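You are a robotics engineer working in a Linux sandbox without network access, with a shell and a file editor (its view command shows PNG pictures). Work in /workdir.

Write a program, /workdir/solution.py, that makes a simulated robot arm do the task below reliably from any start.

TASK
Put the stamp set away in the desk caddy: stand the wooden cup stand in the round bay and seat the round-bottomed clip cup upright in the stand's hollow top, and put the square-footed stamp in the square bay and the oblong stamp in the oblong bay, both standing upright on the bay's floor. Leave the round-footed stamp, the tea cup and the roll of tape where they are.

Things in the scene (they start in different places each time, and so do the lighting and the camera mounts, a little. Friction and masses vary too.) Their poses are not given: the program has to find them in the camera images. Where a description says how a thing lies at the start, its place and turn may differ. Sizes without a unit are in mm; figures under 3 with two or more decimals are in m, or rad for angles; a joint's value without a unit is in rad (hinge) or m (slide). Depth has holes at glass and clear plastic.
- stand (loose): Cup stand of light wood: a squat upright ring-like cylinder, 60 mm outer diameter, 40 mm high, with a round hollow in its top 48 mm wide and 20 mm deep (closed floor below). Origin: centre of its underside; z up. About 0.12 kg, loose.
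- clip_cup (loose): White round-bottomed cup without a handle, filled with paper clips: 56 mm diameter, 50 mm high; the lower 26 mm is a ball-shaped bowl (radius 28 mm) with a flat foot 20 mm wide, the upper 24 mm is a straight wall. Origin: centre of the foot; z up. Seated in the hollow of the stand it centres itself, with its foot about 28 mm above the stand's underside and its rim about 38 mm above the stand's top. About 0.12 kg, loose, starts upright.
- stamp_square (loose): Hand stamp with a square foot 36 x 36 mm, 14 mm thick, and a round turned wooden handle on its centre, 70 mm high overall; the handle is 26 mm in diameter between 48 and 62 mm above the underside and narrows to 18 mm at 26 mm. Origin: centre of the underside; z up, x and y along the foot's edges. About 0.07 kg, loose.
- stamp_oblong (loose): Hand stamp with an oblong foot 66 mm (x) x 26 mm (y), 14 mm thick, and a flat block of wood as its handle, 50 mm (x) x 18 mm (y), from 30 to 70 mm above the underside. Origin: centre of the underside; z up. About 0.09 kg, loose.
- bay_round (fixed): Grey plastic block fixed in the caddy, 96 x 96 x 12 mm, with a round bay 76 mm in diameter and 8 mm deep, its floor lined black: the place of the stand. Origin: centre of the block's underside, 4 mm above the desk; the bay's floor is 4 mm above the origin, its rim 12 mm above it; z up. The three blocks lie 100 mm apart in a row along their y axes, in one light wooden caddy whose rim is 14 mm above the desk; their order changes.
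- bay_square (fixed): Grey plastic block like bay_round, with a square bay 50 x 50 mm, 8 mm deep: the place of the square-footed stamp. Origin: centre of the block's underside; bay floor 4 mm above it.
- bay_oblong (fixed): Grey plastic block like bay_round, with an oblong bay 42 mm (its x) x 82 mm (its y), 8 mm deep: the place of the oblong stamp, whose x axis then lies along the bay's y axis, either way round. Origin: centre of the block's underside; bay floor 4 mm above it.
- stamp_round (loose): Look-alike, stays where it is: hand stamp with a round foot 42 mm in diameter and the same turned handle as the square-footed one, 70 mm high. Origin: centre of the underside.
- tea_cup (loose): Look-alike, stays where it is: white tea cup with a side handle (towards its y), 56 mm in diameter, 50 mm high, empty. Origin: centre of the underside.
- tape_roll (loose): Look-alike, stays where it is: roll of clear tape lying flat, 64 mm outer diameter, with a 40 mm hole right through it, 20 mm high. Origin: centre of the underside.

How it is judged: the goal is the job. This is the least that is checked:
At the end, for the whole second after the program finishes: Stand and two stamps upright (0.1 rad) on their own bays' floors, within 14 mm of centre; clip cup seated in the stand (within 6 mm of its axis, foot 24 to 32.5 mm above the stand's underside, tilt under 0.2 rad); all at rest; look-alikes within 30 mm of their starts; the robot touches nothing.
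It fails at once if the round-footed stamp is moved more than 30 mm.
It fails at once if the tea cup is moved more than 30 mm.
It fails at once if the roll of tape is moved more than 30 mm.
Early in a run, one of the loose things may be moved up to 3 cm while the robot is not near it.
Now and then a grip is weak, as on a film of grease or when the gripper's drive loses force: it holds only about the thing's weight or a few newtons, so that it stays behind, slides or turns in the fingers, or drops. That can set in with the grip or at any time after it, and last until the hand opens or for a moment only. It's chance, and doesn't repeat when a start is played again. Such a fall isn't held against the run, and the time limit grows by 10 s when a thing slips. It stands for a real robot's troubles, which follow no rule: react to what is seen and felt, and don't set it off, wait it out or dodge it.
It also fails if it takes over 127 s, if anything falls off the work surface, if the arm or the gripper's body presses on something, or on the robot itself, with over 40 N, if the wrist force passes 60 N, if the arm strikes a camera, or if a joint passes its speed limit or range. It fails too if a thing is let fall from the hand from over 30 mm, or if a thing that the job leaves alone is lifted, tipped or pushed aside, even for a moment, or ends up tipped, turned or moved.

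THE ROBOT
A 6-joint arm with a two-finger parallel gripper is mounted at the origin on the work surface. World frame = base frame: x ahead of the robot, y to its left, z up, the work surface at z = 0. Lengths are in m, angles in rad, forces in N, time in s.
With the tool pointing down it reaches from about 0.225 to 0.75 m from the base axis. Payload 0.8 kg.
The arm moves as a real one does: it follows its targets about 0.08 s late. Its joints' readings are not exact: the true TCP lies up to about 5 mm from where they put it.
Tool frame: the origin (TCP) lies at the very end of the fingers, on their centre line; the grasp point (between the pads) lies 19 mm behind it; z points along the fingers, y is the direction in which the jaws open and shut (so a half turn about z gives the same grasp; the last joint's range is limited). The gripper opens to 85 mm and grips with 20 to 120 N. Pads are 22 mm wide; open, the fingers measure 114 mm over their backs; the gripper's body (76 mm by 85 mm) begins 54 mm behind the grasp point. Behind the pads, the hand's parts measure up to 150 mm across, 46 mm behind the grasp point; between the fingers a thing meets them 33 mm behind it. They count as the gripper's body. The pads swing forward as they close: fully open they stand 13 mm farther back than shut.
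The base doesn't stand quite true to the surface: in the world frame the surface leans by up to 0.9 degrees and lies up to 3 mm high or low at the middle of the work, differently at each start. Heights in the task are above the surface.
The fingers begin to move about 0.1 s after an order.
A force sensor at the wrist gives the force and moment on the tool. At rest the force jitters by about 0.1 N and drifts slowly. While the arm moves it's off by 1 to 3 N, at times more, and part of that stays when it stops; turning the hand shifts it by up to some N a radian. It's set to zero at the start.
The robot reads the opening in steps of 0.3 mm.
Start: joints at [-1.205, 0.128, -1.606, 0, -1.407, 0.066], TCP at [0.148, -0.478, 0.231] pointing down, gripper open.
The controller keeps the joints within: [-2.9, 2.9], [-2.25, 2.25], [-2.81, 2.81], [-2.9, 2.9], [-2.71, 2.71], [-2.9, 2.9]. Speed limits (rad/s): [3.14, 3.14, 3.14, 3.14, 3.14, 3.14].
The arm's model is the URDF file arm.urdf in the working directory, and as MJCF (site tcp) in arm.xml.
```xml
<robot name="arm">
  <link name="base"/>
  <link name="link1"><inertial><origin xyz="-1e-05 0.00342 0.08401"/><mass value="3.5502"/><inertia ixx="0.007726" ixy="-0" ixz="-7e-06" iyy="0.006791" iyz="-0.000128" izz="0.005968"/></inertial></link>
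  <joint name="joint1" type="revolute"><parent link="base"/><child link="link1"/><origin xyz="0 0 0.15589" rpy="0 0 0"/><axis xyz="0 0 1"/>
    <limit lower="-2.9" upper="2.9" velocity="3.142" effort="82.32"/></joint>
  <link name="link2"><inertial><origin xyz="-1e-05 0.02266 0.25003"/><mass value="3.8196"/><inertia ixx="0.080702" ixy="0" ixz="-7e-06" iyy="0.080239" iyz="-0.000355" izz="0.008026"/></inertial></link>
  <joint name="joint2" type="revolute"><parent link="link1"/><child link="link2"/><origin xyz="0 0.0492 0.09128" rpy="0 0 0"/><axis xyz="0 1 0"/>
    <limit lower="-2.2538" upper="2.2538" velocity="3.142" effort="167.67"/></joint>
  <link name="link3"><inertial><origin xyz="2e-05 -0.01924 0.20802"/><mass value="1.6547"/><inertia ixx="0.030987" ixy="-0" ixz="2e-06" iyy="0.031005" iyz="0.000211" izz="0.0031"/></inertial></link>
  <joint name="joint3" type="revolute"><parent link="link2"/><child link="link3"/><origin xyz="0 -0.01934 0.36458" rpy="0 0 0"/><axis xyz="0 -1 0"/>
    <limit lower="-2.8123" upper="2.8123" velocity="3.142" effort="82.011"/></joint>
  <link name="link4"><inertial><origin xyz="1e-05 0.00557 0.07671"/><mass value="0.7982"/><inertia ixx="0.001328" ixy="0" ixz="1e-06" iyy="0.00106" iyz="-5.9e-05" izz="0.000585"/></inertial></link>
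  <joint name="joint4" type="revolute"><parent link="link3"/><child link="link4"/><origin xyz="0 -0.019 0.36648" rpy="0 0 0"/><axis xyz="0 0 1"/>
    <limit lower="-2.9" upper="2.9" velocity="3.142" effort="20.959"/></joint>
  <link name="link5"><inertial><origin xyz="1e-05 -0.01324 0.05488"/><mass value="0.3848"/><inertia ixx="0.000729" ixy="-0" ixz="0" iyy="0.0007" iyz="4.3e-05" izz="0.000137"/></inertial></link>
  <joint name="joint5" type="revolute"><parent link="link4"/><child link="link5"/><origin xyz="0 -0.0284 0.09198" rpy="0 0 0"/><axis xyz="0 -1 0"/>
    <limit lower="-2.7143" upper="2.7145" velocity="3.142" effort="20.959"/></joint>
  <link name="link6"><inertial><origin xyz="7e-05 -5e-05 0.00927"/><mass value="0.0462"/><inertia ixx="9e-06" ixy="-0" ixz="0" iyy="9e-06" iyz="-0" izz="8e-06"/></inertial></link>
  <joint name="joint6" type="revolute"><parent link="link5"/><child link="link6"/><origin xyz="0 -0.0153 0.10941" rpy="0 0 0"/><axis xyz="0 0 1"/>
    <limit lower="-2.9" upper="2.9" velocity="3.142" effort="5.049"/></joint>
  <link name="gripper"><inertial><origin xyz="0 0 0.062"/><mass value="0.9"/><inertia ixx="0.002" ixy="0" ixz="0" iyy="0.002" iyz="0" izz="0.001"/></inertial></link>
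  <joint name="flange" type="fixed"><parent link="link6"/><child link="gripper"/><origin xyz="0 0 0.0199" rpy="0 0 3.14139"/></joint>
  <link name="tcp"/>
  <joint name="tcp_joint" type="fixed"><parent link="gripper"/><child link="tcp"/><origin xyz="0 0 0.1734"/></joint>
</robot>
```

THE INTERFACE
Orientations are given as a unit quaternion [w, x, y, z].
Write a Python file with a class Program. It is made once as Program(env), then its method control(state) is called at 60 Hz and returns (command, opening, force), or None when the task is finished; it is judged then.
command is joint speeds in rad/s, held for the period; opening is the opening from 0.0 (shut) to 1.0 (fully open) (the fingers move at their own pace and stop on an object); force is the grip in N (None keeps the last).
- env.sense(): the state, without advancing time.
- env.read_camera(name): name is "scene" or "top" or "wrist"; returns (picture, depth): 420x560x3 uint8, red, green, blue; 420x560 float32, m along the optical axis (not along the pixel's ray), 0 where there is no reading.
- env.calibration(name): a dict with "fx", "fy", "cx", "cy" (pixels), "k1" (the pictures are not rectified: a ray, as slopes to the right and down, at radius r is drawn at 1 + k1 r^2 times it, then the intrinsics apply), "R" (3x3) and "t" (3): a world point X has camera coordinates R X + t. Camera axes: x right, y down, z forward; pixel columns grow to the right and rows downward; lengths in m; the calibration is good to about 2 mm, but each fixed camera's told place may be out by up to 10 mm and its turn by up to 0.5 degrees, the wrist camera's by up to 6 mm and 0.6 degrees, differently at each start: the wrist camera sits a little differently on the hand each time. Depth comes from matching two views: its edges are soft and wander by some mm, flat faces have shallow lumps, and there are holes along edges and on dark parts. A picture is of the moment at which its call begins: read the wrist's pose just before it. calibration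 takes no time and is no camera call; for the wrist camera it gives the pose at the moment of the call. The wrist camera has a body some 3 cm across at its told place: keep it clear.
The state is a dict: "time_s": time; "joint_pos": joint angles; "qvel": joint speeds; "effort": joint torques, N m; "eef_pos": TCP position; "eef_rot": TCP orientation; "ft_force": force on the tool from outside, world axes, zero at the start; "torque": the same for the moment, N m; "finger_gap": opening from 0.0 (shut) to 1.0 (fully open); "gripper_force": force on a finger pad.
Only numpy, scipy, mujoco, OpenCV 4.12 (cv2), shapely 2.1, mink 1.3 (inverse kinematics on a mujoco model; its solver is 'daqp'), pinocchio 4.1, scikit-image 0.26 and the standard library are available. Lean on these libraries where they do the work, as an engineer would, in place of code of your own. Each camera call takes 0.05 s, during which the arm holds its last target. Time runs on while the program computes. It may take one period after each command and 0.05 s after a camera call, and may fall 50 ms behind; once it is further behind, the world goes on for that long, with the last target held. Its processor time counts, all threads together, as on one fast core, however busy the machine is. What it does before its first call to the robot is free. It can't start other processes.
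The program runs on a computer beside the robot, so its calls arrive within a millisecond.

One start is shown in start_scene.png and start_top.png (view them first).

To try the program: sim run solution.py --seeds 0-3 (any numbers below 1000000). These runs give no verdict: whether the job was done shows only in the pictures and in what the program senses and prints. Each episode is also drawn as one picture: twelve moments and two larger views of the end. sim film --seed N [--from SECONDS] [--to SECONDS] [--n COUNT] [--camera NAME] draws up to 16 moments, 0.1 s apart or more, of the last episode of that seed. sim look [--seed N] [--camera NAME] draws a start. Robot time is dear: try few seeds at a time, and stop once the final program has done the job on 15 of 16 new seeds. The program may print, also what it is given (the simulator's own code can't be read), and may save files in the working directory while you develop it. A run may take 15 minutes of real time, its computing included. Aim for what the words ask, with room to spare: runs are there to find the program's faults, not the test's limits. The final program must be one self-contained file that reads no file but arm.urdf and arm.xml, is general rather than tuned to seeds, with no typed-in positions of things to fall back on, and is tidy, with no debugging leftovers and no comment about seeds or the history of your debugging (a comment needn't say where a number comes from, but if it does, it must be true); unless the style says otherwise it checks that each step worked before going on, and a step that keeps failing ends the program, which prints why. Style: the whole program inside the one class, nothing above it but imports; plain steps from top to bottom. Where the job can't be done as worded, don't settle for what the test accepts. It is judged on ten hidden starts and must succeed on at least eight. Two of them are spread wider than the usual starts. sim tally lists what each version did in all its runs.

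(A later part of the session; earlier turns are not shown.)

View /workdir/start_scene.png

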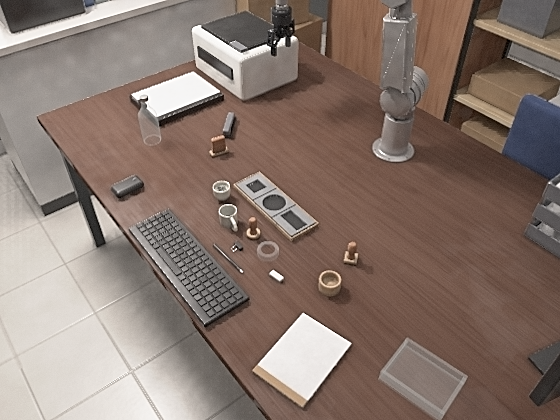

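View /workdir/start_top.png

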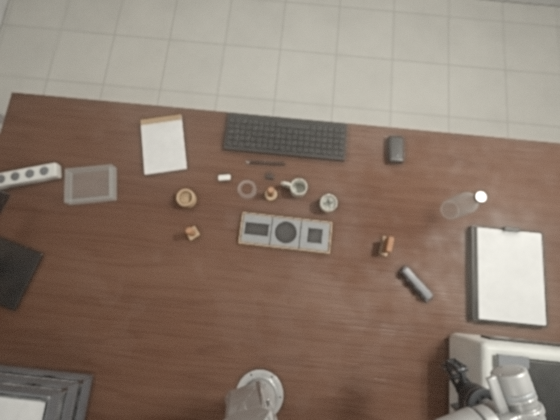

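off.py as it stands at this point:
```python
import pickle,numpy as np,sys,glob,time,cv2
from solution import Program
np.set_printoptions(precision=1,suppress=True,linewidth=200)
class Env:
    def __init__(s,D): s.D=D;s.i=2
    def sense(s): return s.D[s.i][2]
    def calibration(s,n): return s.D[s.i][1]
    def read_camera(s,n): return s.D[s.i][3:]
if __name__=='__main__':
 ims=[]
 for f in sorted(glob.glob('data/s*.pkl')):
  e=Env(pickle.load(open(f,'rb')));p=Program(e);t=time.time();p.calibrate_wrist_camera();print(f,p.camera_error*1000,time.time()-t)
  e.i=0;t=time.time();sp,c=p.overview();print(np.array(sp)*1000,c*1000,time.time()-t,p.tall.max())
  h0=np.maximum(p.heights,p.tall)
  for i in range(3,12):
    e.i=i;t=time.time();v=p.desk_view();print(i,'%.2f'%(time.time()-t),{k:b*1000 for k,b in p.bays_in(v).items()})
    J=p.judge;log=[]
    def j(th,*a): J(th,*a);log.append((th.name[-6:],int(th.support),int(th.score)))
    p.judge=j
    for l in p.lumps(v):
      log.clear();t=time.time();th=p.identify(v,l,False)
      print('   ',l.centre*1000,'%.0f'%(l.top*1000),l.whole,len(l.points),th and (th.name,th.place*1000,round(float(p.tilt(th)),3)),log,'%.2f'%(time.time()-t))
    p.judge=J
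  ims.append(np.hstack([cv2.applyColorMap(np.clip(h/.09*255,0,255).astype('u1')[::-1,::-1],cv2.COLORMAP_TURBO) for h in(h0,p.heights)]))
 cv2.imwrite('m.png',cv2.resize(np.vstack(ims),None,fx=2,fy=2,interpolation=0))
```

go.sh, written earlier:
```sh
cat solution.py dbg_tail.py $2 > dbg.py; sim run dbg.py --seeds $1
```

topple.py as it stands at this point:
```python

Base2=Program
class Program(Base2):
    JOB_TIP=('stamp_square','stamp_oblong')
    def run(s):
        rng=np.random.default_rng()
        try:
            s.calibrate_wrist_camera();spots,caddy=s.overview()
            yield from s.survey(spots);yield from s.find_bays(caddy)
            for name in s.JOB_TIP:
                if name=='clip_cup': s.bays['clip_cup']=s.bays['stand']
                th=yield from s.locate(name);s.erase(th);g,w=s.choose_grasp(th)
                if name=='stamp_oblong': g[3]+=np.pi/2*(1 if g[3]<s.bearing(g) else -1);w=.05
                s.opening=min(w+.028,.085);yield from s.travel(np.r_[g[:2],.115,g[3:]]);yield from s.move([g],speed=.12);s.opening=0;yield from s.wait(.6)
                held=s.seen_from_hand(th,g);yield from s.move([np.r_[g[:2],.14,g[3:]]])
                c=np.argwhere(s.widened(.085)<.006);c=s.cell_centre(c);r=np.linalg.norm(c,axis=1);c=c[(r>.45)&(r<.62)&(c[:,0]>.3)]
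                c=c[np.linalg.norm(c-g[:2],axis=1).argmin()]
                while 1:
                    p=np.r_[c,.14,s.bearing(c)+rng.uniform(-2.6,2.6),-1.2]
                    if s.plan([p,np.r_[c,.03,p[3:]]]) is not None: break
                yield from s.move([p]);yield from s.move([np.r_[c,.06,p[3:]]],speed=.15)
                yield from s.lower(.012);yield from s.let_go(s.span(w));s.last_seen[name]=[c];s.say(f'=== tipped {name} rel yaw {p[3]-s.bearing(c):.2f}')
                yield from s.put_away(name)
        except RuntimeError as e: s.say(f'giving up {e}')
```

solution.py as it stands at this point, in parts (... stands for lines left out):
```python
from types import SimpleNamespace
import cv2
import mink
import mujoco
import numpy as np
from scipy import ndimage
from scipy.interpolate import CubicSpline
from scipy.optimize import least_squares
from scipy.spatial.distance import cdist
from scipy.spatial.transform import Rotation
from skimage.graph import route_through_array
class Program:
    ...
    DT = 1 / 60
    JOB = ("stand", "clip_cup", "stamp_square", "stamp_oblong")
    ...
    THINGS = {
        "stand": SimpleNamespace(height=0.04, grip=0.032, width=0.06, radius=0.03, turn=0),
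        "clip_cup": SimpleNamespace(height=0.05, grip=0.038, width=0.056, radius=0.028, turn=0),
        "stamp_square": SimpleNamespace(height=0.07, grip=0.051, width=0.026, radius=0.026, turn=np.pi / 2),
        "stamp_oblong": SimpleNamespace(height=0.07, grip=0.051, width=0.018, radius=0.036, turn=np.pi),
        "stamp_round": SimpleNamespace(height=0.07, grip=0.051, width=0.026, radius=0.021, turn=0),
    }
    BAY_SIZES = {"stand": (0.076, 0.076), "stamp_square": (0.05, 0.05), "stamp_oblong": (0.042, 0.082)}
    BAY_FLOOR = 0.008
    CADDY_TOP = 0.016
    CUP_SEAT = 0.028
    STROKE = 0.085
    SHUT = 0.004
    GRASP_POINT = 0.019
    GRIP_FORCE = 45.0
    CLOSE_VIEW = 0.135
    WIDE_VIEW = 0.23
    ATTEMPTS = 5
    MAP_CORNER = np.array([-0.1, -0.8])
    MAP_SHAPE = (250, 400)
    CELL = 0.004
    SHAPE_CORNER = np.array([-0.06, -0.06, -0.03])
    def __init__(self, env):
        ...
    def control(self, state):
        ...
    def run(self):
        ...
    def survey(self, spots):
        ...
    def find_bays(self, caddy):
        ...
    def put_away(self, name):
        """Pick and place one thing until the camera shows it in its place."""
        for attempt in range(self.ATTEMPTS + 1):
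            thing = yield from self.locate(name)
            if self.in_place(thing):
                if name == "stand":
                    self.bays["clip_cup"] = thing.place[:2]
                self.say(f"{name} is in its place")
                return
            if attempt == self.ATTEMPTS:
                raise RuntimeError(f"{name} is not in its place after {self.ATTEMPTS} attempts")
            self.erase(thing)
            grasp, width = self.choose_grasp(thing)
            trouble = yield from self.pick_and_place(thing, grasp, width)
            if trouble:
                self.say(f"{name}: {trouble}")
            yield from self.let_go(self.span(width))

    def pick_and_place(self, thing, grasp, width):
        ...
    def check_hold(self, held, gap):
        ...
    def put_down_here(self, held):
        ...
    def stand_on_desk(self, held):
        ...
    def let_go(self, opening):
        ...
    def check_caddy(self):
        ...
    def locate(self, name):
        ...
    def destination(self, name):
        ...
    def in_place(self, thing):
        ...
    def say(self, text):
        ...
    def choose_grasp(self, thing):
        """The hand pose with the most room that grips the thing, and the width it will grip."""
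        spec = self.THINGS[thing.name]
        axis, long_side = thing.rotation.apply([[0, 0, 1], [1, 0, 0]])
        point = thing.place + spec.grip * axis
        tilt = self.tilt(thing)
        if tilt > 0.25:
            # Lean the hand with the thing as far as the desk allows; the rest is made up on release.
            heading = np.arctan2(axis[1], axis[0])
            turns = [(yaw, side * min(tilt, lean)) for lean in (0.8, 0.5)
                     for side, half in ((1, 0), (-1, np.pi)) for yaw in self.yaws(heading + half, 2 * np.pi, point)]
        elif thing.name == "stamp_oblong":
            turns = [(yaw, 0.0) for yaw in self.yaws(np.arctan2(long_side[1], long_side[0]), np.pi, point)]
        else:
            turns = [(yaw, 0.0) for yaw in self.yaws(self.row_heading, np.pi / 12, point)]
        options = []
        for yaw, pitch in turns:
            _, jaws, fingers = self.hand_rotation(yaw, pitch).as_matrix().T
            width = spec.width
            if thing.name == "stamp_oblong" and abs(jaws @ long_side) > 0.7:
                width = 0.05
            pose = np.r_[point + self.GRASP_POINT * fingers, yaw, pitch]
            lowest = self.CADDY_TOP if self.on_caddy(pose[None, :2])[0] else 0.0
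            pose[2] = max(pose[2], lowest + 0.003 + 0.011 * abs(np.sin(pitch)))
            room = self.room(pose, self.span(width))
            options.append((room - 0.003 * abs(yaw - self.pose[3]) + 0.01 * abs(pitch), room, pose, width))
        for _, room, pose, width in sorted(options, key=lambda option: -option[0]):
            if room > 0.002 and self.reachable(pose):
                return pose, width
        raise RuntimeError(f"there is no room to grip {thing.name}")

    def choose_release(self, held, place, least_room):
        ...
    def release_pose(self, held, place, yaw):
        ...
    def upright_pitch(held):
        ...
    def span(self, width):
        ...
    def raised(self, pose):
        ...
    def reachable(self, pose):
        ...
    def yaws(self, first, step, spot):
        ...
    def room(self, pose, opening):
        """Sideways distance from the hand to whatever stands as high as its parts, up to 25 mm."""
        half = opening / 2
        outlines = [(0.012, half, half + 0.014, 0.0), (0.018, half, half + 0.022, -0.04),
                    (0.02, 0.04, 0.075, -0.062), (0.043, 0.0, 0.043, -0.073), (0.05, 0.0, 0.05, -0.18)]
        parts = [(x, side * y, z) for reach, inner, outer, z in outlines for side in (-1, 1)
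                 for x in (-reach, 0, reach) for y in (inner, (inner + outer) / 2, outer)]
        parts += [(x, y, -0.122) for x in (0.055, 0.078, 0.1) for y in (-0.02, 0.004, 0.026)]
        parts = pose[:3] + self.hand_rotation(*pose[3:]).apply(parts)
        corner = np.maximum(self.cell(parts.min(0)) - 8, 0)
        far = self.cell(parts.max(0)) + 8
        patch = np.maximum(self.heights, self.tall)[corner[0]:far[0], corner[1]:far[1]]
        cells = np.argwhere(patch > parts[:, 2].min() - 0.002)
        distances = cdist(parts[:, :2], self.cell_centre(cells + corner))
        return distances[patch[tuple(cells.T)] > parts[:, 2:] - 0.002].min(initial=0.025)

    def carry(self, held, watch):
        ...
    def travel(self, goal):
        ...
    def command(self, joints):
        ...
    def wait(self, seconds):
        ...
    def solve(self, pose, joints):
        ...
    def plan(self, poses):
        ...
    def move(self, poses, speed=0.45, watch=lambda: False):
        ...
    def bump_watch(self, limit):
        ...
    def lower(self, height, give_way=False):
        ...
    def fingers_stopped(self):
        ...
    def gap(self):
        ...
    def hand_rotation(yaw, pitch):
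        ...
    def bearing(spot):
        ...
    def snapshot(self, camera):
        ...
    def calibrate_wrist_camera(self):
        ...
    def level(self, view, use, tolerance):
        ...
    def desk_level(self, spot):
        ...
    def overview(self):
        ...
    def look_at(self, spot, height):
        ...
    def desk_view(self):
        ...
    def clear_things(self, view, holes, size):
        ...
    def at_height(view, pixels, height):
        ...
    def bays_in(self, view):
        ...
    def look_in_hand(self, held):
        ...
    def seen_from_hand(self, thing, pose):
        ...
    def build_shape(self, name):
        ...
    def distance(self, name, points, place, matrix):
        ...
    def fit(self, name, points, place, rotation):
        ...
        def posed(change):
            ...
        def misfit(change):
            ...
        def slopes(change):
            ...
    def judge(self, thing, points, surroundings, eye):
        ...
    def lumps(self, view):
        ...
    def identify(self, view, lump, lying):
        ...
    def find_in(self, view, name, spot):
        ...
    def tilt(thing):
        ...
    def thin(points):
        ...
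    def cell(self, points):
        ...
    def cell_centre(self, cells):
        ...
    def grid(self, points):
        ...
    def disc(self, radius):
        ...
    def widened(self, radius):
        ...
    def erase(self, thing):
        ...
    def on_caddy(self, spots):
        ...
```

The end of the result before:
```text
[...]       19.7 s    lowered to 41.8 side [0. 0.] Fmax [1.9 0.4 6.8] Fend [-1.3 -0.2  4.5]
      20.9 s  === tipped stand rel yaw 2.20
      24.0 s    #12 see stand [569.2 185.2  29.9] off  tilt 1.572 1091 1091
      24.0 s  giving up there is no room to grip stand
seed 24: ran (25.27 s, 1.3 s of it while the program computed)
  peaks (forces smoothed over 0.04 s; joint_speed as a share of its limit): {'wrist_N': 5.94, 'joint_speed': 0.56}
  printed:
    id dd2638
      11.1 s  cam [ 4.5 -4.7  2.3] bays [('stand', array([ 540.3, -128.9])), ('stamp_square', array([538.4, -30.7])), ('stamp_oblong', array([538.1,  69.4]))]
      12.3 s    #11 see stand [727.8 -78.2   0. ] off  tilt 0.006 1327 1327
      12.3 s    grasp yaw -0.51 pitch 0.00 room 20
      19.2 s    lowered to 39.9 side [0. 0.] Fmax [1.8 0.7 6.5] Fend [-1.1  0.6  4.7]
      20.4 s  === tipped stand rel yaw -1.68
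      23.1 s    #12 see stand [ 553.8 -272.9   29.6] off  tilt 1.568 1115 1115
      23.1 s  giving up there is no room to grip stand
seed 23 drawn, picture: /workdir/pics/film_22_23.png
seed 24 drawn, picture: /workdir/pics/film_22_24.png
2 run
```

```bash
cd /workdir; cat > rp.py <<'E'
import pickle,numpy as np,sys,cv2
from solution import Program
from off import Env
np.set_printoptions(precision=3,suppress=True,linewidth=200)
for id_,k,name in (('92dac2',12,'stand'),('dd2638',12,'stand'),('4a9277',13,'stamp_square'),('34d335',13,'stamp_square')):
    L,S,H,ce=pickle.load(open(f'data/r_{id_}.pkl','rb'));e=Env(S);e.i=k;p=Program(e);p.camera_error=ce;p.row_heading=1.57
    p.pose[3]=p.joints[0]-p.joints[5]
    v=p.desk_view();t=p.find_in(v,name,p.pose[:2]);p.erase(t);print(id_,t.place,t.rotation.apply([0,0,1]))
    R=p.room
    def room(pose,o): r=R(pose,o);print('  ',pose,round(r,4),p.reachable(pose),p.solve(pose,p.joints));return r
    p.room=room
    try:p.choose_grasp(t)
    except RuntimeError as x:print(x)
E
python rp.py
```

```text
92dac2 [0.569 0.185 0.03 ] [ 0.817 -0.576 -0.001]
   [ 0.584  0.175  0.017 -0.614  0.8  ] 0.0226 True [ 0.1    1.16  -0.73   0.515 -1.872  0.71 ]
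   [ 0.584  0.175  0.017  2.527 -0.8  ] 0.0226 True [ 0.1    1.16  -0.73   0.515 -1.872 -2.432]
   [ 0.588  0.172  0.013 -0.614  0.5  ] 0.021 True [ 0.167  0.928 -1.027  0.344 -1.558  0.712]
   [ 0.588  0.172  0.013  2.527 -0.5  ] 0.021 True [ 0.167  0.928 -1.027  0.344 -1.558 -2.43 ]
dd2638 [ 0.554 -0.273  0.03 ] [0.504 0.864 0.002]
   [ 0.563 -0.257  0.016  1.043  0.8  ] 0.025 True [-0.07   0.91  -1.288 -0.709 -1.418 -0.825]
   [ 0.563 -0.257  0.016 -2.099 -0.8  ] 0.025 True [-0.07   0.91  -1.288 -0.709 -1.418  2.317]
   [ 0.565 -0.253  0.013  1.043  0.5  ] 0.025 True [-0.155  0.772 -1.373 -0.493 -1.234 -0.976]
   [ 0.565 -0.253  0.013 -2.099 -0.5  ] 0.025 True [-0.155  0.772 -1.373 -0.493 -1.234  2.166]
4a9277 [0.494 0.349 0.019] [ 0.526 -0.842 -0.119]
   [ 0.514  0.317  0.011 -1.013  0.8  ] 0.0015 True [ 0.24   0.842 -1.296  0.767 -1.384  0.953]
   [ 0.514  0.317  0.011  2.129 -0.8  ] 0.0015 True [ 0.24   0.842 -1.296  0.766 -1.384 -2.188]
   [ 0.516  0.313  0.008 -1.013  0.5  ] 0.025 True [ 0.354  0.715 -1.391  0.528 -1.199  1.13 ]
   [ 0.516  0.313  0.008  2.129 -0.5  ] 0.025 True [ 0.353  0.715 -1.391  0.528 -1.199 -2.011]
34d335 [ 0.581 -0.15   0.02 ] [ 0.781  0.613 -0.122]
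   [ 0.61  -0.127  0.011  0.665  0.8  ] 0.025 True [ 0.046  1.235 -0.696 -0.452 -1.876 -0.606]
   [ 0.61  -0.127  0.011 -2.476 -0.8  ] 0.025 True [ 0.046  1.235 -0.696 -0.452 -1.876  2.535]
   [ 0.613 -0.124  0.008  0.665  0.5  ] 0.025 True [-0.005  0.982 -1.006 -0.303 -1.558 -0.604]
   [ 0.613 -0.124  0.008 -2.476 -0.5  ] 0.025 True [-0.005  0.982 -1.006 -0.303 -1.558  2.538]
```

```bash
cd /workdir; python - <<'E'
import pickle,numpy as np,cv2
o=[]
for i in('92dac2','dd2638'):
    L,S,H,ce=pickle.load(open(f'data/r_{i}.pkl','rb'))
    h=cv2.applyColorMap(np.clip(H/.09*255,0,255).astype('u1')[::-1,::-1],cv2.COLORMAP_TURBO)[10:150,80:320]
    o.append(np.hstack([cv2.resize(h,None,fx=3,fy=3,interpolation=0),S[-1][3][...,::-1]]));print(L[-1,9:])
cv2.imwrite('m.png',np.vstack(o))
E
sed -i "s/p.row_heading=1.57/p.row_heading=1.57;p.heights=H;p.pose=L[-1,9:14].copy();p.joints=S[k][2]['joint_pos']/" rp.py; python rp.py | head -10
```

View /workdir/m.png

```text
[5.21786147e-01 1.72716669e-01 1.35000000e-01 3.19658507e-01
 9.48150126e-34 8.50000000e-02]
[ 5.04842049e-01 -2.53332292e-01  1.35000000e-01 -4.65090609e-01
 -9.62964972e-36  8.50000000e-02]
92dac2 [0.569 0.185 0.03 ] [ 0.817 -0.576 -0.001]
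   [ 0.584  0.175  0.017 -0.614  0.8  ] 0.0012 True [ 0.1    1.16  -0.73   0.515 -1.872  0.71 ]
   [ 0.584  0.175  0.017  2.527 -0.8  ] 0.0012 True [ 0.1    1.16  -0.73   0.515 -1.872 -2.432]
   [ 0.588  0.172  0.013 -0.614  0.5  ] 0.0002 True [ 0.167  0.928 -1.027  0.344 -1.558  0.712]
   [ 0.588  0.172  0.013  2.527 -0.5  ] 0.0002 True [ 0.167  0.928 -1.027  0.344 -1.558 -2.43 ]
there is no room to grip stand
dd2638 [ 0.554 -0.273  0.03 ] [0.504 0.864 0.002]
   [ 0.563 -0.257  0.016  1.043  0.8  ] 0.0016 True [-0.07   0.91  -1.288 -0.709 -1.418 -0.825]
   [ 0.563 -0.257  0.016 -2.099 -0.8  ] 0.0016 True [-0.07   0.91  -1.288 -0.709 -1.418  2.317]
   [ 0.565 -0.253  0.013  1.043  0.5  ] 0.0002 True [-0.155  0.772 -1.373 -0.493 -1.234 -0.976]
```

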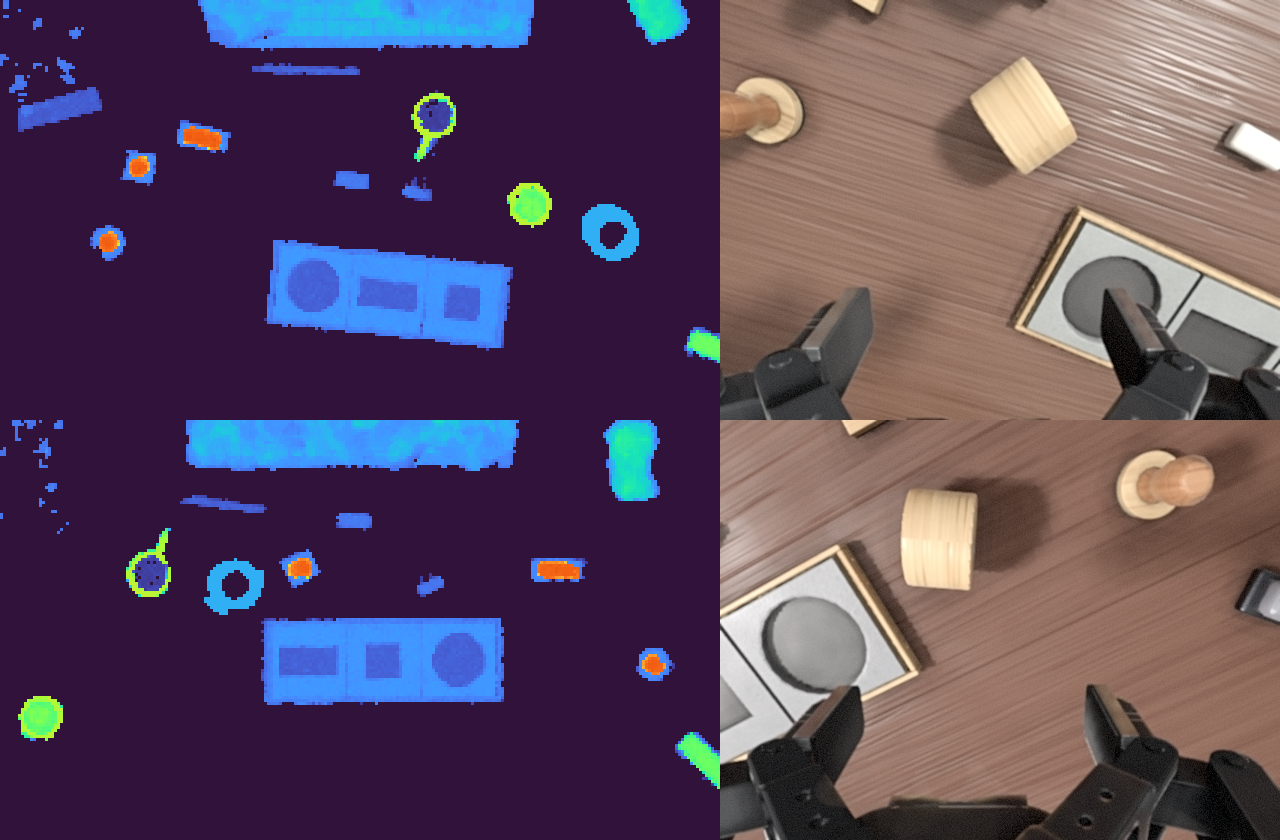

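```bash
cd /workdir; cat > rp2.py <<'E'
import pickle,numpy as np,solution
from solution import Program
from off import Env
np.set_printoptions(precision=3,suppress=True,linewidth=200)
import inspect,textwrap
src=textwrap.dedent(inspect.getsource(Program.room)).replace("    return distances","    D=np.where(patch[tuple(cells.T)] > parts[:, 2:] - 0.002,distances,1);i,j=np.unravel_index(D.argmin(),D.shape);print(i,parts[i],self.cell_centre(cells+corner)[j],patch[tuple(cells[j])])\n    return distances")
exec(src,solution.__dict__)
for id_,k,name in (('92dac2',12,'stand'),('dd2638',12,'stand'),('4a9277',13,'stamp_square')):
    L,S,H,ce=pickle.load(open(f'data/r_{id_}.pkl','rb'));e=Env(S);e.i=k;p=Program(e);p.camera_error=ce;p.row_heading=1.57;p.heights=H;p.pose=L[-1,9:14].copy()
    v=p.desk_view();t=p.find_in(v,name,p.pose[:2]);p.erase(t);p.room=lambda a,b:solution.room(p,a,b)
    try:p.choose_grasp(t)
    except RuntimeError as x:print(x)
E
python rp2.py
```

```text
44 [0.675 0.202 0.045] [0.674 0.202] 0.07138474
47 [0.675 0.202 0.045] [0.674 0.202] 0.07138474
44 [0.67  0.206 0.058] [0.67  0.206] 0.07108259
47 [0.67  0.206 0.058] [0.67  0.206] 0.07108259
there is no room to grip stand
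50 [ 0.65  -0.256  0.06 ] [ 0.65  -0.258] 0.069143705
41 [ 0.65  -0.256  0.06 ] [ 0.65  -0.258] 0.069143705
53 [ 0.654 -0.25   0.058] [ 0.654 -0.25 ] 0.07058998
38 [ 0.654 -0.25   0.058] [ 0.654 -0.25 ] 0.07058998
there is no room to grip stand
60 [0.557 0.247 0.031] [0.558 0.246] 0.040827457
54 [0.557 0.247 0.031] [0.558 0.246] 0.040827457
33 [0.512 0.269 0.035] [0.542 0.242] 0.038938824
18 [0.512 0.269 0.035] [0.542 0.242] 0.038938824
```

```bash
cd /workdir; python - <<'E'
exec(open('ed.py').read())
between("            turns = [(yaw, side * min(tilt, lean))","        elif thing.name ==",'''            turns = [(yaw, np.clip(lean, -tilt, tilt)) for lean, half in ((0.8, 0), (-0.8, np.pi), (0.5, 0))
                     for yaw in self.yaws(heading + half, 2 * np.pi, point)]
''')
rep('''            self.erase(thing)
            grasp, width''','''            off_caddy = not self.on_caddy(thing.place[None, :2])[0]
            if name == "clip_cup" and attempt and np.linalg.norm(self.pose[:2] - self.bays["stand"]) < 0.15 and off_caddy:
                # The cup may have knocked the stand as it fell.
                yield from self.put_away("stand")
            self.erase(thing)
            grasp, width''') if False else None
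rep('''            self.erase(thing)
            grasp, width''','''            if name == "clip_cup" and attempt and 0.02 < np.linalg.norm(thing.place[:2] - self.bays[name]) < 0.12:
                # The cup lies beside the stand and may have knocked it.
                yield from self.put_away("stand")
            self.erase(thing)
            grasp, width''')
save()
t=open('topple.py').read()
open('topple2.py','w').write(t.replace("('stamp_square','stamp_oblong')","('clip_cup',)").replace("if name=='clip_cup': s.bays['clip_cup']=s.bays['stand']","yield from s.put_away('stand')").replace(".085)<.006",".11)<.006"))
E
cat > drop.py <<'E'

Base2=Program
class Program(Base2):
    done=None
    def carry(s,held,watch):
        s.done=s.done or set();rng=np.random.default_rng()
        if held.name in s.done or rng.random()<.2: return (yield from super().carry(held,watch))
        s.done.add(held.name);d0=np.linalg.norm(s.pose[:2]-s.bays[held.name]);at=rng.uniform(.02,min(d0*.8,.15));g=super().carry(held,watch);t=None
        try:
            while 1:
                c=next(g)
                if t is None and np.linalg.norm(s.pose[:2]-s.bays[held.name])<at and s.pose[2]-held.place[2]<.031:
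                    s.openat=(s.state['time_s'],(s.gap()+.005)/.085);t=1;s.say(f'=== dropping {held.name} {at*1e3:.0f} from place')
                yield c
        except StopIteration as e: return e.value
    openat=(-9,0)
    def control(s,st):
        c=super().control(st)
        if c and st['time_s']-s.openat[0]<.15: c=(c[0],s.openat[1],c[2])
        return c
E
sh go.sh 30-32 drop.py | grep -v "grasp yaw.*pitch 0.00 room 25"; sh go.sh 23 topple2.py| grep -v "grasp yaw.*pitch 0.00 room 25"
```

```text
seed 30: stopped at 110.12 s: the program stopped with an error, or used up its computing time (110.12 s, 3.86 s of it while the program computed)
  peaks (forces smoothed over 0.04 s; joint_speed as a share of its limit): {'wrist_N': 11.59, 'joint_speed': 0.55}
  printed:
    Traceback (most recent call last):
      File "/workdir/dbg.py", line 932, in control
        c=super().control(st)
      File "/workdir/dbg.py", line 892, in control
        if c is None: pickle.dump((np.array(s.log),s.snaps,s.heights,s.camera_error),open(f'data/r_{s.id}.pkl','wb'))
                      ~~~~~~~~~~~^^^^^^^^^^^^^^^^^^^^^^^^^^^^^^^^^^^^^^^^^^^^^^^^^^^^^^^^^^^^^^^^^^^^^^^^^^^^^^^^^^^^
    OSError: [Errno 27] File too large
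    id bdefa0
      11.8 s  cam [-3.3  0.1  1.7] bays [('stand', array([ 463.6, -173.3])), ('stamp_square', array([461. , -73.9])), ('stamp_oblong', array([457.9,  25.6]))]
      13.2 s    #11 see stand [ 608.3 -328.7   -0. ] off  tilt 0.001 1345 1345
      16.4 s    #12 hand [-0.8 -0.6 15.2] axis [ -3.    1.1 -99.9] 1959 1959 gap 59.1 F 49
      18.0 s  === dropping stand 59 from place
      18.5 s    #13 hand [ 1.7 -0.9 33.2] axis [  -2.6    1.8 -100. ] 1860 1860 gap 56.6 F 46
      18.8 s  stand: it slipped in the fingers
      20.9 s    #14 see stand [ 496.2 -207.8   15.9] off  tilt 0.003 1365 1365
      23.9 s    #15 hand [ 0.1 -0.3 14.8] axis [  -3.     0.7 -100. ] 2017 2017 gap 59.1 F 49
      25.0 s    #16 hand [-0.3 -0.7 14.6] axis [  -2.     1.4 -100. ] 2007 2007 gap 59.1 F 49
      27.1 s    lowered to -1.5 side [0. 0.] Fmax [ 1.9  1.8 11. ] Fend [-1.8  1.8 10.7]
      29.3 s    #17 see stand [ 464.9 -173.2    8. ] off [ 1.3  0.  -0. ] tilt 0.003 1384 1384
      29.3 s  stand is in its place
      31.0 s    #18 see clip_cup [515.5 274.1  -0.6] off  tilt 0.014 1144 1144
      34.2 s    #19 hand [-0.8  0.1 20.9] axis [  -0.6   -0.5 -100. ] 1561 1561 gap 54.4 F 48
      38.5 s    #20 hand [-0.3 -0.2 20.8] axis [  -1.6   -0.2 -100. ] 1561 1561 gap 54.4 F 48
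      41.0 s    lowered to -2.7 side [-0.1  0. ] Fmax [2.  0.9 6.7] Fend [-1.9  0.9  6.6]
      43.4 s    #21 see clip_cup [ 465.1 -173.3   35.3] off [ 0.1 -0.  -0.7] tilt 0.006 1212 1212
      43.4 s  clip_cup is in its place
      44.7 s    #22 see stamp_square [ 470.5 -402.    -0.1] off  tilt 0.008 441 441
      48.0 s    #23 hand [ 1.1  0.4 33. ] axis [ -3.9  -1.3 -99.9] 831 831 gap 24.5 F 44
      51.1 s  === dropping stamp_square 69 from place
      51.5 s    #24 hand [-0.7  0.8 48.7] axis [ -3.9  -2.4 -99.9] 846 846 gap 23.9 F 44
      51.9 s  stamp_square: it slipped in the fingers
      55.2 s    #26 see stamp_square [383.8 -96.3  19.2] off  tilt 1.687 775 775
      55.2 s    grasp yaw 0.13 pitch -0.80 room 25
      60.9 s    #27 hand [16.2 -0.3 33.5] axis [-49.3  -0.3 -87. ] 1084 1084 gap 23.6 F 44
      67.3 s    lowered to -1.3 side [0. 0.] Fmax [1.2 1.2 7.1] Fend [-1.   1.1  6.2]
      67.3 s  stamp_square: it was not upright, so it is stood on the desk first
      70.2 s    #28 see stamp_square [350.8 -92.7  -0. ] off  tilt 0.013 439 439
      73.3 s    #29 hand [ 1.3  1.2 32.7] axis [ -3.5  -2.1 -99.9] 866 866 gap 24.2 F 44
      74.9 s    #30 hand [ 1.2  1.1 32.6] axis [ -3.1  -1.8 -99.9] 861 861 gap 24.2 F 44
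      77.0 s    lowered to -2.1 side [0. 0.] Fmax [1.2 1.4 9.4] Fend [-1.1 -0.9  8.8]
      79.1 s    #31 see stamp_square [461.  -72.8   7.9] off [ 0.1  1.  -0.1] tilt 0.011 450 450
      79.1 s  stamp_square is in its place
      80.4 s    #32 see stamp_oblong [578.7 -92.4  -0.2] off  tilt 0.044 472 472
      83.5 s    #33 hand [ 1.3 -1.3 33.7] axis [ -3.    5.5 -99.8] 808 802 gap 17.3 F 47
      84.4 s  === dropping stamp_oblong 117 from place
      84.9 s    #34 hand [-0.   0.4 56.2] axis [ -7.1   3.4 -99.7] 795 779 gap 16.7 F 45
      85.2 s  stamp_oblong: it slipped in the fingers
      87.5 s    #35 see stamp_oblong [553.3 -22.9  10.9] off  tilt 0.369 1306 1266
      87.5 s    grasp yaw -0.00 pitch -0.37 room 25
      91.6 s    #36 hand [ 1.5 -1.6 35.7] axis [  -0.7   -1.5 -100. ] 815 803 gap 17.3 F 49
      96.3 s    lowered to -2.5 side [0. 0.] Fmax [3.1 0.9 7.3] Fend [-2.9  0.9  7.2]
      96.3 s  stamp_oblong: it was not upright, so it is stood on the desk first
      98.4 s    #37 see stamp_oblong [605.9 -93.5  -0.2] off  tilt 0.019 481 481
     101.5 s    #38 hand [ 1.4 -0.6 33.5] axis [ -3.1  -2.9 -99.9] 794 784 gap 17.3 F 47
     103.8 s    #39 hand [ 1.4 -1.3 33.5] axis [ -3.5  -2.  -99.9] 825 813 gap 17.3 F 47
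     106.0 s    lowered to -2.5 side [0. 0.] Fmax [ 2.1  1.9 10.4] Fend [-1.9  1.   9.9]
     108.8 s    #40 see stamp_oblong [460.4  28.    7.8] off [ 2.5  2.4 -0.2] tilt 0.023 574 574
     108.8 s  stamp_oblong is in its place
     110.1 s  everything is put away
seed 31: ran (64.01 s, 2.96 s of it while the program computed)
  peaks (forces smoothed over 0.04 s; joint_speed as a share of its limit): {'wrist_N': 10.38, 'joint_speed': 0.55}
  printed:
    id e52ca4
      12.4 s  cam [3.2 3.9 1. ] bays [('stamp_oblong', array([ 478.3, -157.5])), ('stand', array([480.6,  42. ])), ('stamp_square', array([479.4, -57.9]))]
      13.9 s    #12 see stand [669.8 223.5   0.1] off  tilt 0.001 1331 1331
      17.1 s    #13 hand [-0.   0.1 14. ] axis [  -0.2   -0.1 -100. ] 1951 1951 gap 57.6 F 49
      19.9 s    #14 hand [ 0.2  0.2 13.9] axis [  -0.8   -0.4 -100. ] 1935 1935 gap 57.6 F 49
      22.0 s    lowered to -0.9 side [0. 0.] Fmax [ 2.6  0.6 11.6] Fend [-2.6 -0.1 11.3]
      24.2 s    #15 see stand [480.8  41.4   8.1] off [ 0.2 -0.5  0.1] tilt 0.004 1370 1370
      24.2 s  stand is in its place
      25.8 s    #16 see clip_cup [461.8 457.8  -0.5] off  tilt 0.002 1130 1130
      29.0 s    #17 hand [ 1.4  0.4 19.1] axis [  -2.1   -1.1 -100. ] 1577 1577 gap 54.7 F 27
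      33.2 s    #18 hand [ 1.6  0.5 19.1] axis [  -2.2   -1.3 -100. ] 1563 1563 gap 54.7 F 27
      35.7 s    lowered to -1.3 side [-0.  0.] Fmax [1.1 0.7 4.2] Fend [-1.   0.4  4.2]
      37.9 s    #19 see clip_cup [480.2  40.2  35.6] off [-0.6 -1.2 -0.4] tilt 0.002 1205 1205
      37.9 s  clip_cup is in its place
      39.4 s    #20 see stamp_square [668.8  97.8   0.2] off  tilt 0.006 438 438
      42.5 s    #21 hand [ 1.8  0.  32.2] axis [  -3.     0.1 -100. ] 791 791 gap 24.2 F 44
      45.2 s    #22 hand [ 1.7  0.  32.2] axis [  -2.5   -0.1 -100. ] 797 797 gap 24.2 F 44
      47.2 s    lowered to -0.7 side [0. 0.] Fmax [2.2 1.1 9. ] Fend [-2.   0.9  8.5]
      49.9 s    #23 see stamp_square [477.8 -59.3   8.2] off [-1.6 -1.4  0.2] tilt 0.003 425 425
      49.9 s  stamp_square is in its place
      51.6 s    #24 see stamp_oblong [535.7 303.6   0. ] off  tilt 0.029 452 452
      54.9 s    #25 hand [ 0.8 -0.2 32.1] axis [  -0.3    0.2 -100. ] 776 768 gap 17.3 F 47
      58.4 s  === dropping stamp_oblong 135 from place
      58.8 s    #26 hand [-1.  -1.  52.3] axis [  0.2   5.6 -99.8] 731 723 gap 17.0 F 45
      59.2 s  stamp_oblong: it slipped in the fingers
      61.6 s    #27 see stamp_oblong [575.6 -86.8  11.6] off  tilt 1.277 1417 1415
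      61.6 s  giving up: there is no room to grip stamp_oblong
seed 32: ran (84.96 s, 2.16 s of it while the program computed)
  peaks (forces smoothed over 0.04 s; joint_speed as a share of its limit): {'wrist_N': 19.52, 'joint_speed': 0.56}
  printed:
    id 3e4618
      10.2 s  cam [ 0.5 -1.  -2.1] bays [('stand', array([447.5,  -0.6])), ('stamp_square', array([454.2,  99. ])), ('stamp_oblong', array([441.5, -99.9]))]
      11.6 s    #11 see stand [ 638.9 -162.8    0.1] off  tilt 0.006 1342 1342
      14.8 s    #12 hand [ 0.5 -0.8 13. ] axis [  -1.5    2.2 -100. ] 2012 2012 gap 58.2 F 48
      17.4 s  === dropping stand 35 from place
      17.9 s    #13 hand [-2.8  4.4 30.2] axis [-14.8 -16.1 -97.6] 2072 2072 gap 55.7 F 46
      18.1 s  stand: it slipped in the fingers
      20.2 s    #14 see stand [467.6 -23.4  16. ] off [ 20.1 -22.8   8. ] tilt 0.003 1392 1392
      23.3 s    #15 hand [ 0.2 -0.4 13.5] axis [  -0.9    1.2 -100. ] 1916 1916 gap 58.8 F 49
      24.2 s    #16 hand [ 0.2 -0.6 13.6] axis [  -0.9    1.7 -100. ] 1911 1911 gap 58.8 F 49
      26.3 s    lowered to -0.9 side [0. 0.] Fmax [ 2.4  0.9 12.8] Fend [-2.   0.7 11.1]
      28.5 s    #17 see stand [448.2  -0.9   8. ] off [ 0.6 -0.3  0. ] tilt 0.003 1371 1371
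      28.5 s  stand is in its place
      29.9 s    #18 see clip_cup [675.4  52.6  -0.5] off  tilt 0.004 1130 1130
      33.1 s    #19 hand [ 0.9  0.  18.8] axis [  -2.    0. -100.] 1609 1609 gap 54.4 F 48
      35.8 s    #20 hand [ 0.4 -0.3 18.8] axis [  -0.9    0.2 -100. ] 1597 1597 gap 54.4 F 48
      38.2 s    lowered to -0.9 side [-0.1 -0. ] Fmax [1.3 0.4 4.5] Fend [-1.1  0.2  4. ]
      40.2 s    #21 see clip_cup [448.5  -0.8  35.8] off [ 0.3  0.1 -0.2] tilt 0.010 1255 1255
      40.2 s  clip_cup is in its place
      41.8 s    #22 see stamp_square [505.2 321.4   0.1] off  tilt 0.002 449 449
      44.9 s    #23 hand [ 1.2 -0.4 31.9] axis [  -2.     0.6 -100. ] 817 817 gap 24.5 F 44
      46.9 s  === dropping stamp_square 33 from place
      47.4 s    #24 hand [ 3.  -2.8 48.6] axis [ -4.4   4.7 -99.8] 852 852 gap 23.9 F 44
      47.7 s  stamp_square: it slipped in the fingers
      49.7 s    #25 see stamp_square [459.7 123.8  16. ] off [ 5.5 24.8  8. ] tilt 0.466 909 909
      49.7 s    grasp yaw 1.53 pitch -0.47 room 25
      54.1 s    #26 hand [-3.  -0.8 32.8] axis [  5.8   1.3 -99.8] 752 752 gap 24.2 F 44
      58.8 s    lowered to -0.9 side [0. 0.] Fmax [2.2 2.4 9.8] Fend [-2.2 -2.3  9.5]
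      58.8 s  stamp_square: it was not upright, so it is stood on the desk first
      61.4 s    #27 see stamp_square [446.8 226.    0.1] off  tilt 0.014 443 443
      64.5 s    #28 hand [ 1.  -0.2 32.1] axis [  -2.4    0.7 -100. ] 889 889 gap 25.2 F 16
      66.2 s    #29 hand [ 1.2 -0.6 32.1] axis [  -2.8    0.8 -100. ] 835 835 gap 25.2 F 16
      68.6 s    lowered to -5.1 side [0. 0.] Fmax [0.8 0.8 2.7] Fend [ 0.2 -0.5  2.1]
      70.7 s    #30 see stamp_square [453.7  98.1   8.1] off [-0.5 -0.9  0.1] tilt 0.003 448 448
      70.7 s  stamp_square is in its place
      72.2 s    #31 see stamp_oblong [ 564.4 -190.5    0. ] off  tilt 0.029 455 453
      75.4 s    #32 hand [ 1.3  0.7 31.9] axis [  -0.3    2.4 -100. ] 817 795 gap 17.3 F 48
      77.3 s    #33 hand [ 1.3 -1.4 31.8] axis [ -0.3   5.6 -99.8] 823 821 gap 17.3 F 48
      79.3 s    lowered to -0.3 side [0. 0.] Fmax [ 3.3  1.1 13.1] Fend [-3.2 -0.3 12.9]
      82.0 s    #34 see stamp_oblong [441.  -97.9   8. ] off [-0.5  2.   0. ] tilt 0.015 580 580
      82.0 s  stamp_oblong is in its place
      83.2 s  everything is put away
seed 30 drawn, picture: /workdir/pics/film_25_30.png
seed 31 drawn, picture: /workdir/pics/film_25_31.png
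seed 32 drawn, picture: /workdir/pics/film_25_32.png
3 run
seed 23: ran (65.36 s, 2.06 s of it while the program computed)
  peaks (forces smoothed over 0.04 s; joint_speed as a share of its limit): {'wrist_N': 10.43, 'joint_speed': 0.56}
  printed:
    id 5e0879
      10.9 s  cam [-1.1  0.2 -3.4] bays [('stand', array([479.8,  61.2])), ('stamp_square', array([ 457.2, -136.9])), ('stamp_oblong', array([468.5, -38. ]))]
      12.2 s    #11 see stand [605.2 132.8   0. ] off  tilt 0.003 1351 1351
      15.4 s    #12 hand [ 0.   0.5 13.4] axis [   1.2   -1.4 -100. ] 1968 1968 gap 58.5 F 48
      17.3 s    #13 hand [-0.   0.8 13.3] axis [   1.1   -2.6 -100. ] 1979 1979 gap 58.5 F 48
      19.4 s    lowered to -0.9 side [0. 0.] Fmax [ 2.4  0.6 11.8] Fend [-2.4 -0.1 11.2]
      21.6 s    #14 see stand [479.9  61.1   8.1] off [ 0.1 -0.1  0.1] tilt 0.002 1377 1377
      21.6 s  stand is in its place
      23.1 s    #15 see clip_cup [ 587.3 -227.    -0.6] off  tilt 0.007 1156 1156
      32.9 s    lowered to 10.4 side [0. 0.] Fmax [1.2 1.1 6.2] Fend [-0.9  0.   4.4]
      34.2 s  === tipped clip_cup rel yaw 1.57
      37.0 s    #16 see clip_cup [ 411.8 -301.9   28.1] off  tilt 1.582 1206 1206
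      37.0 s    grasp yaw -2.21 pitch 0.80 room 25
      42.4 s    #17 hand [-26.7   0.    9.5] axis [ 69.4  -0.5 -72. ] 1403 1403 gap 54.1 F 51
      48.2 s    lowered to -1.1 side [0. 0.] Fmax [0.6 2.  6.8] Fend [-0.1  1.4  5.3]
      48.2 s  clip_cup: it was not upright, so it is stood on the desk first
      52.0 s    #18 see clip_cup [ 381.5 -317.7   -0.6] off  tilt 0.006 1151 1151
      55.2 s    #19 hand [ 1.7  0.4 18.8] axis [  -1.4   -0.7 -100. ] 1579 1579 gap 54.1 F 48
      59.3 s    #20 hand [ 1.8  0.  18.7] axis [  -1.8   -0.2 -100. ] 1561 1561 gap 54.1 F 48
      61.7 s    lowered to -1.0 side [0. 0.] Fmax [1.3 1.5 6.2] Fend [-1.3  1.4  6.1]
      63.9 s    #21 see clip_cup [479.3  61.5  35.6] off [-0.6  0.4 -0.4] tilt 0.006 1221 1221
      63.9 s  clip_cup is in its place
seed 23 drawn, picture: /workdir/pics/film_26_23.png
1 run
```

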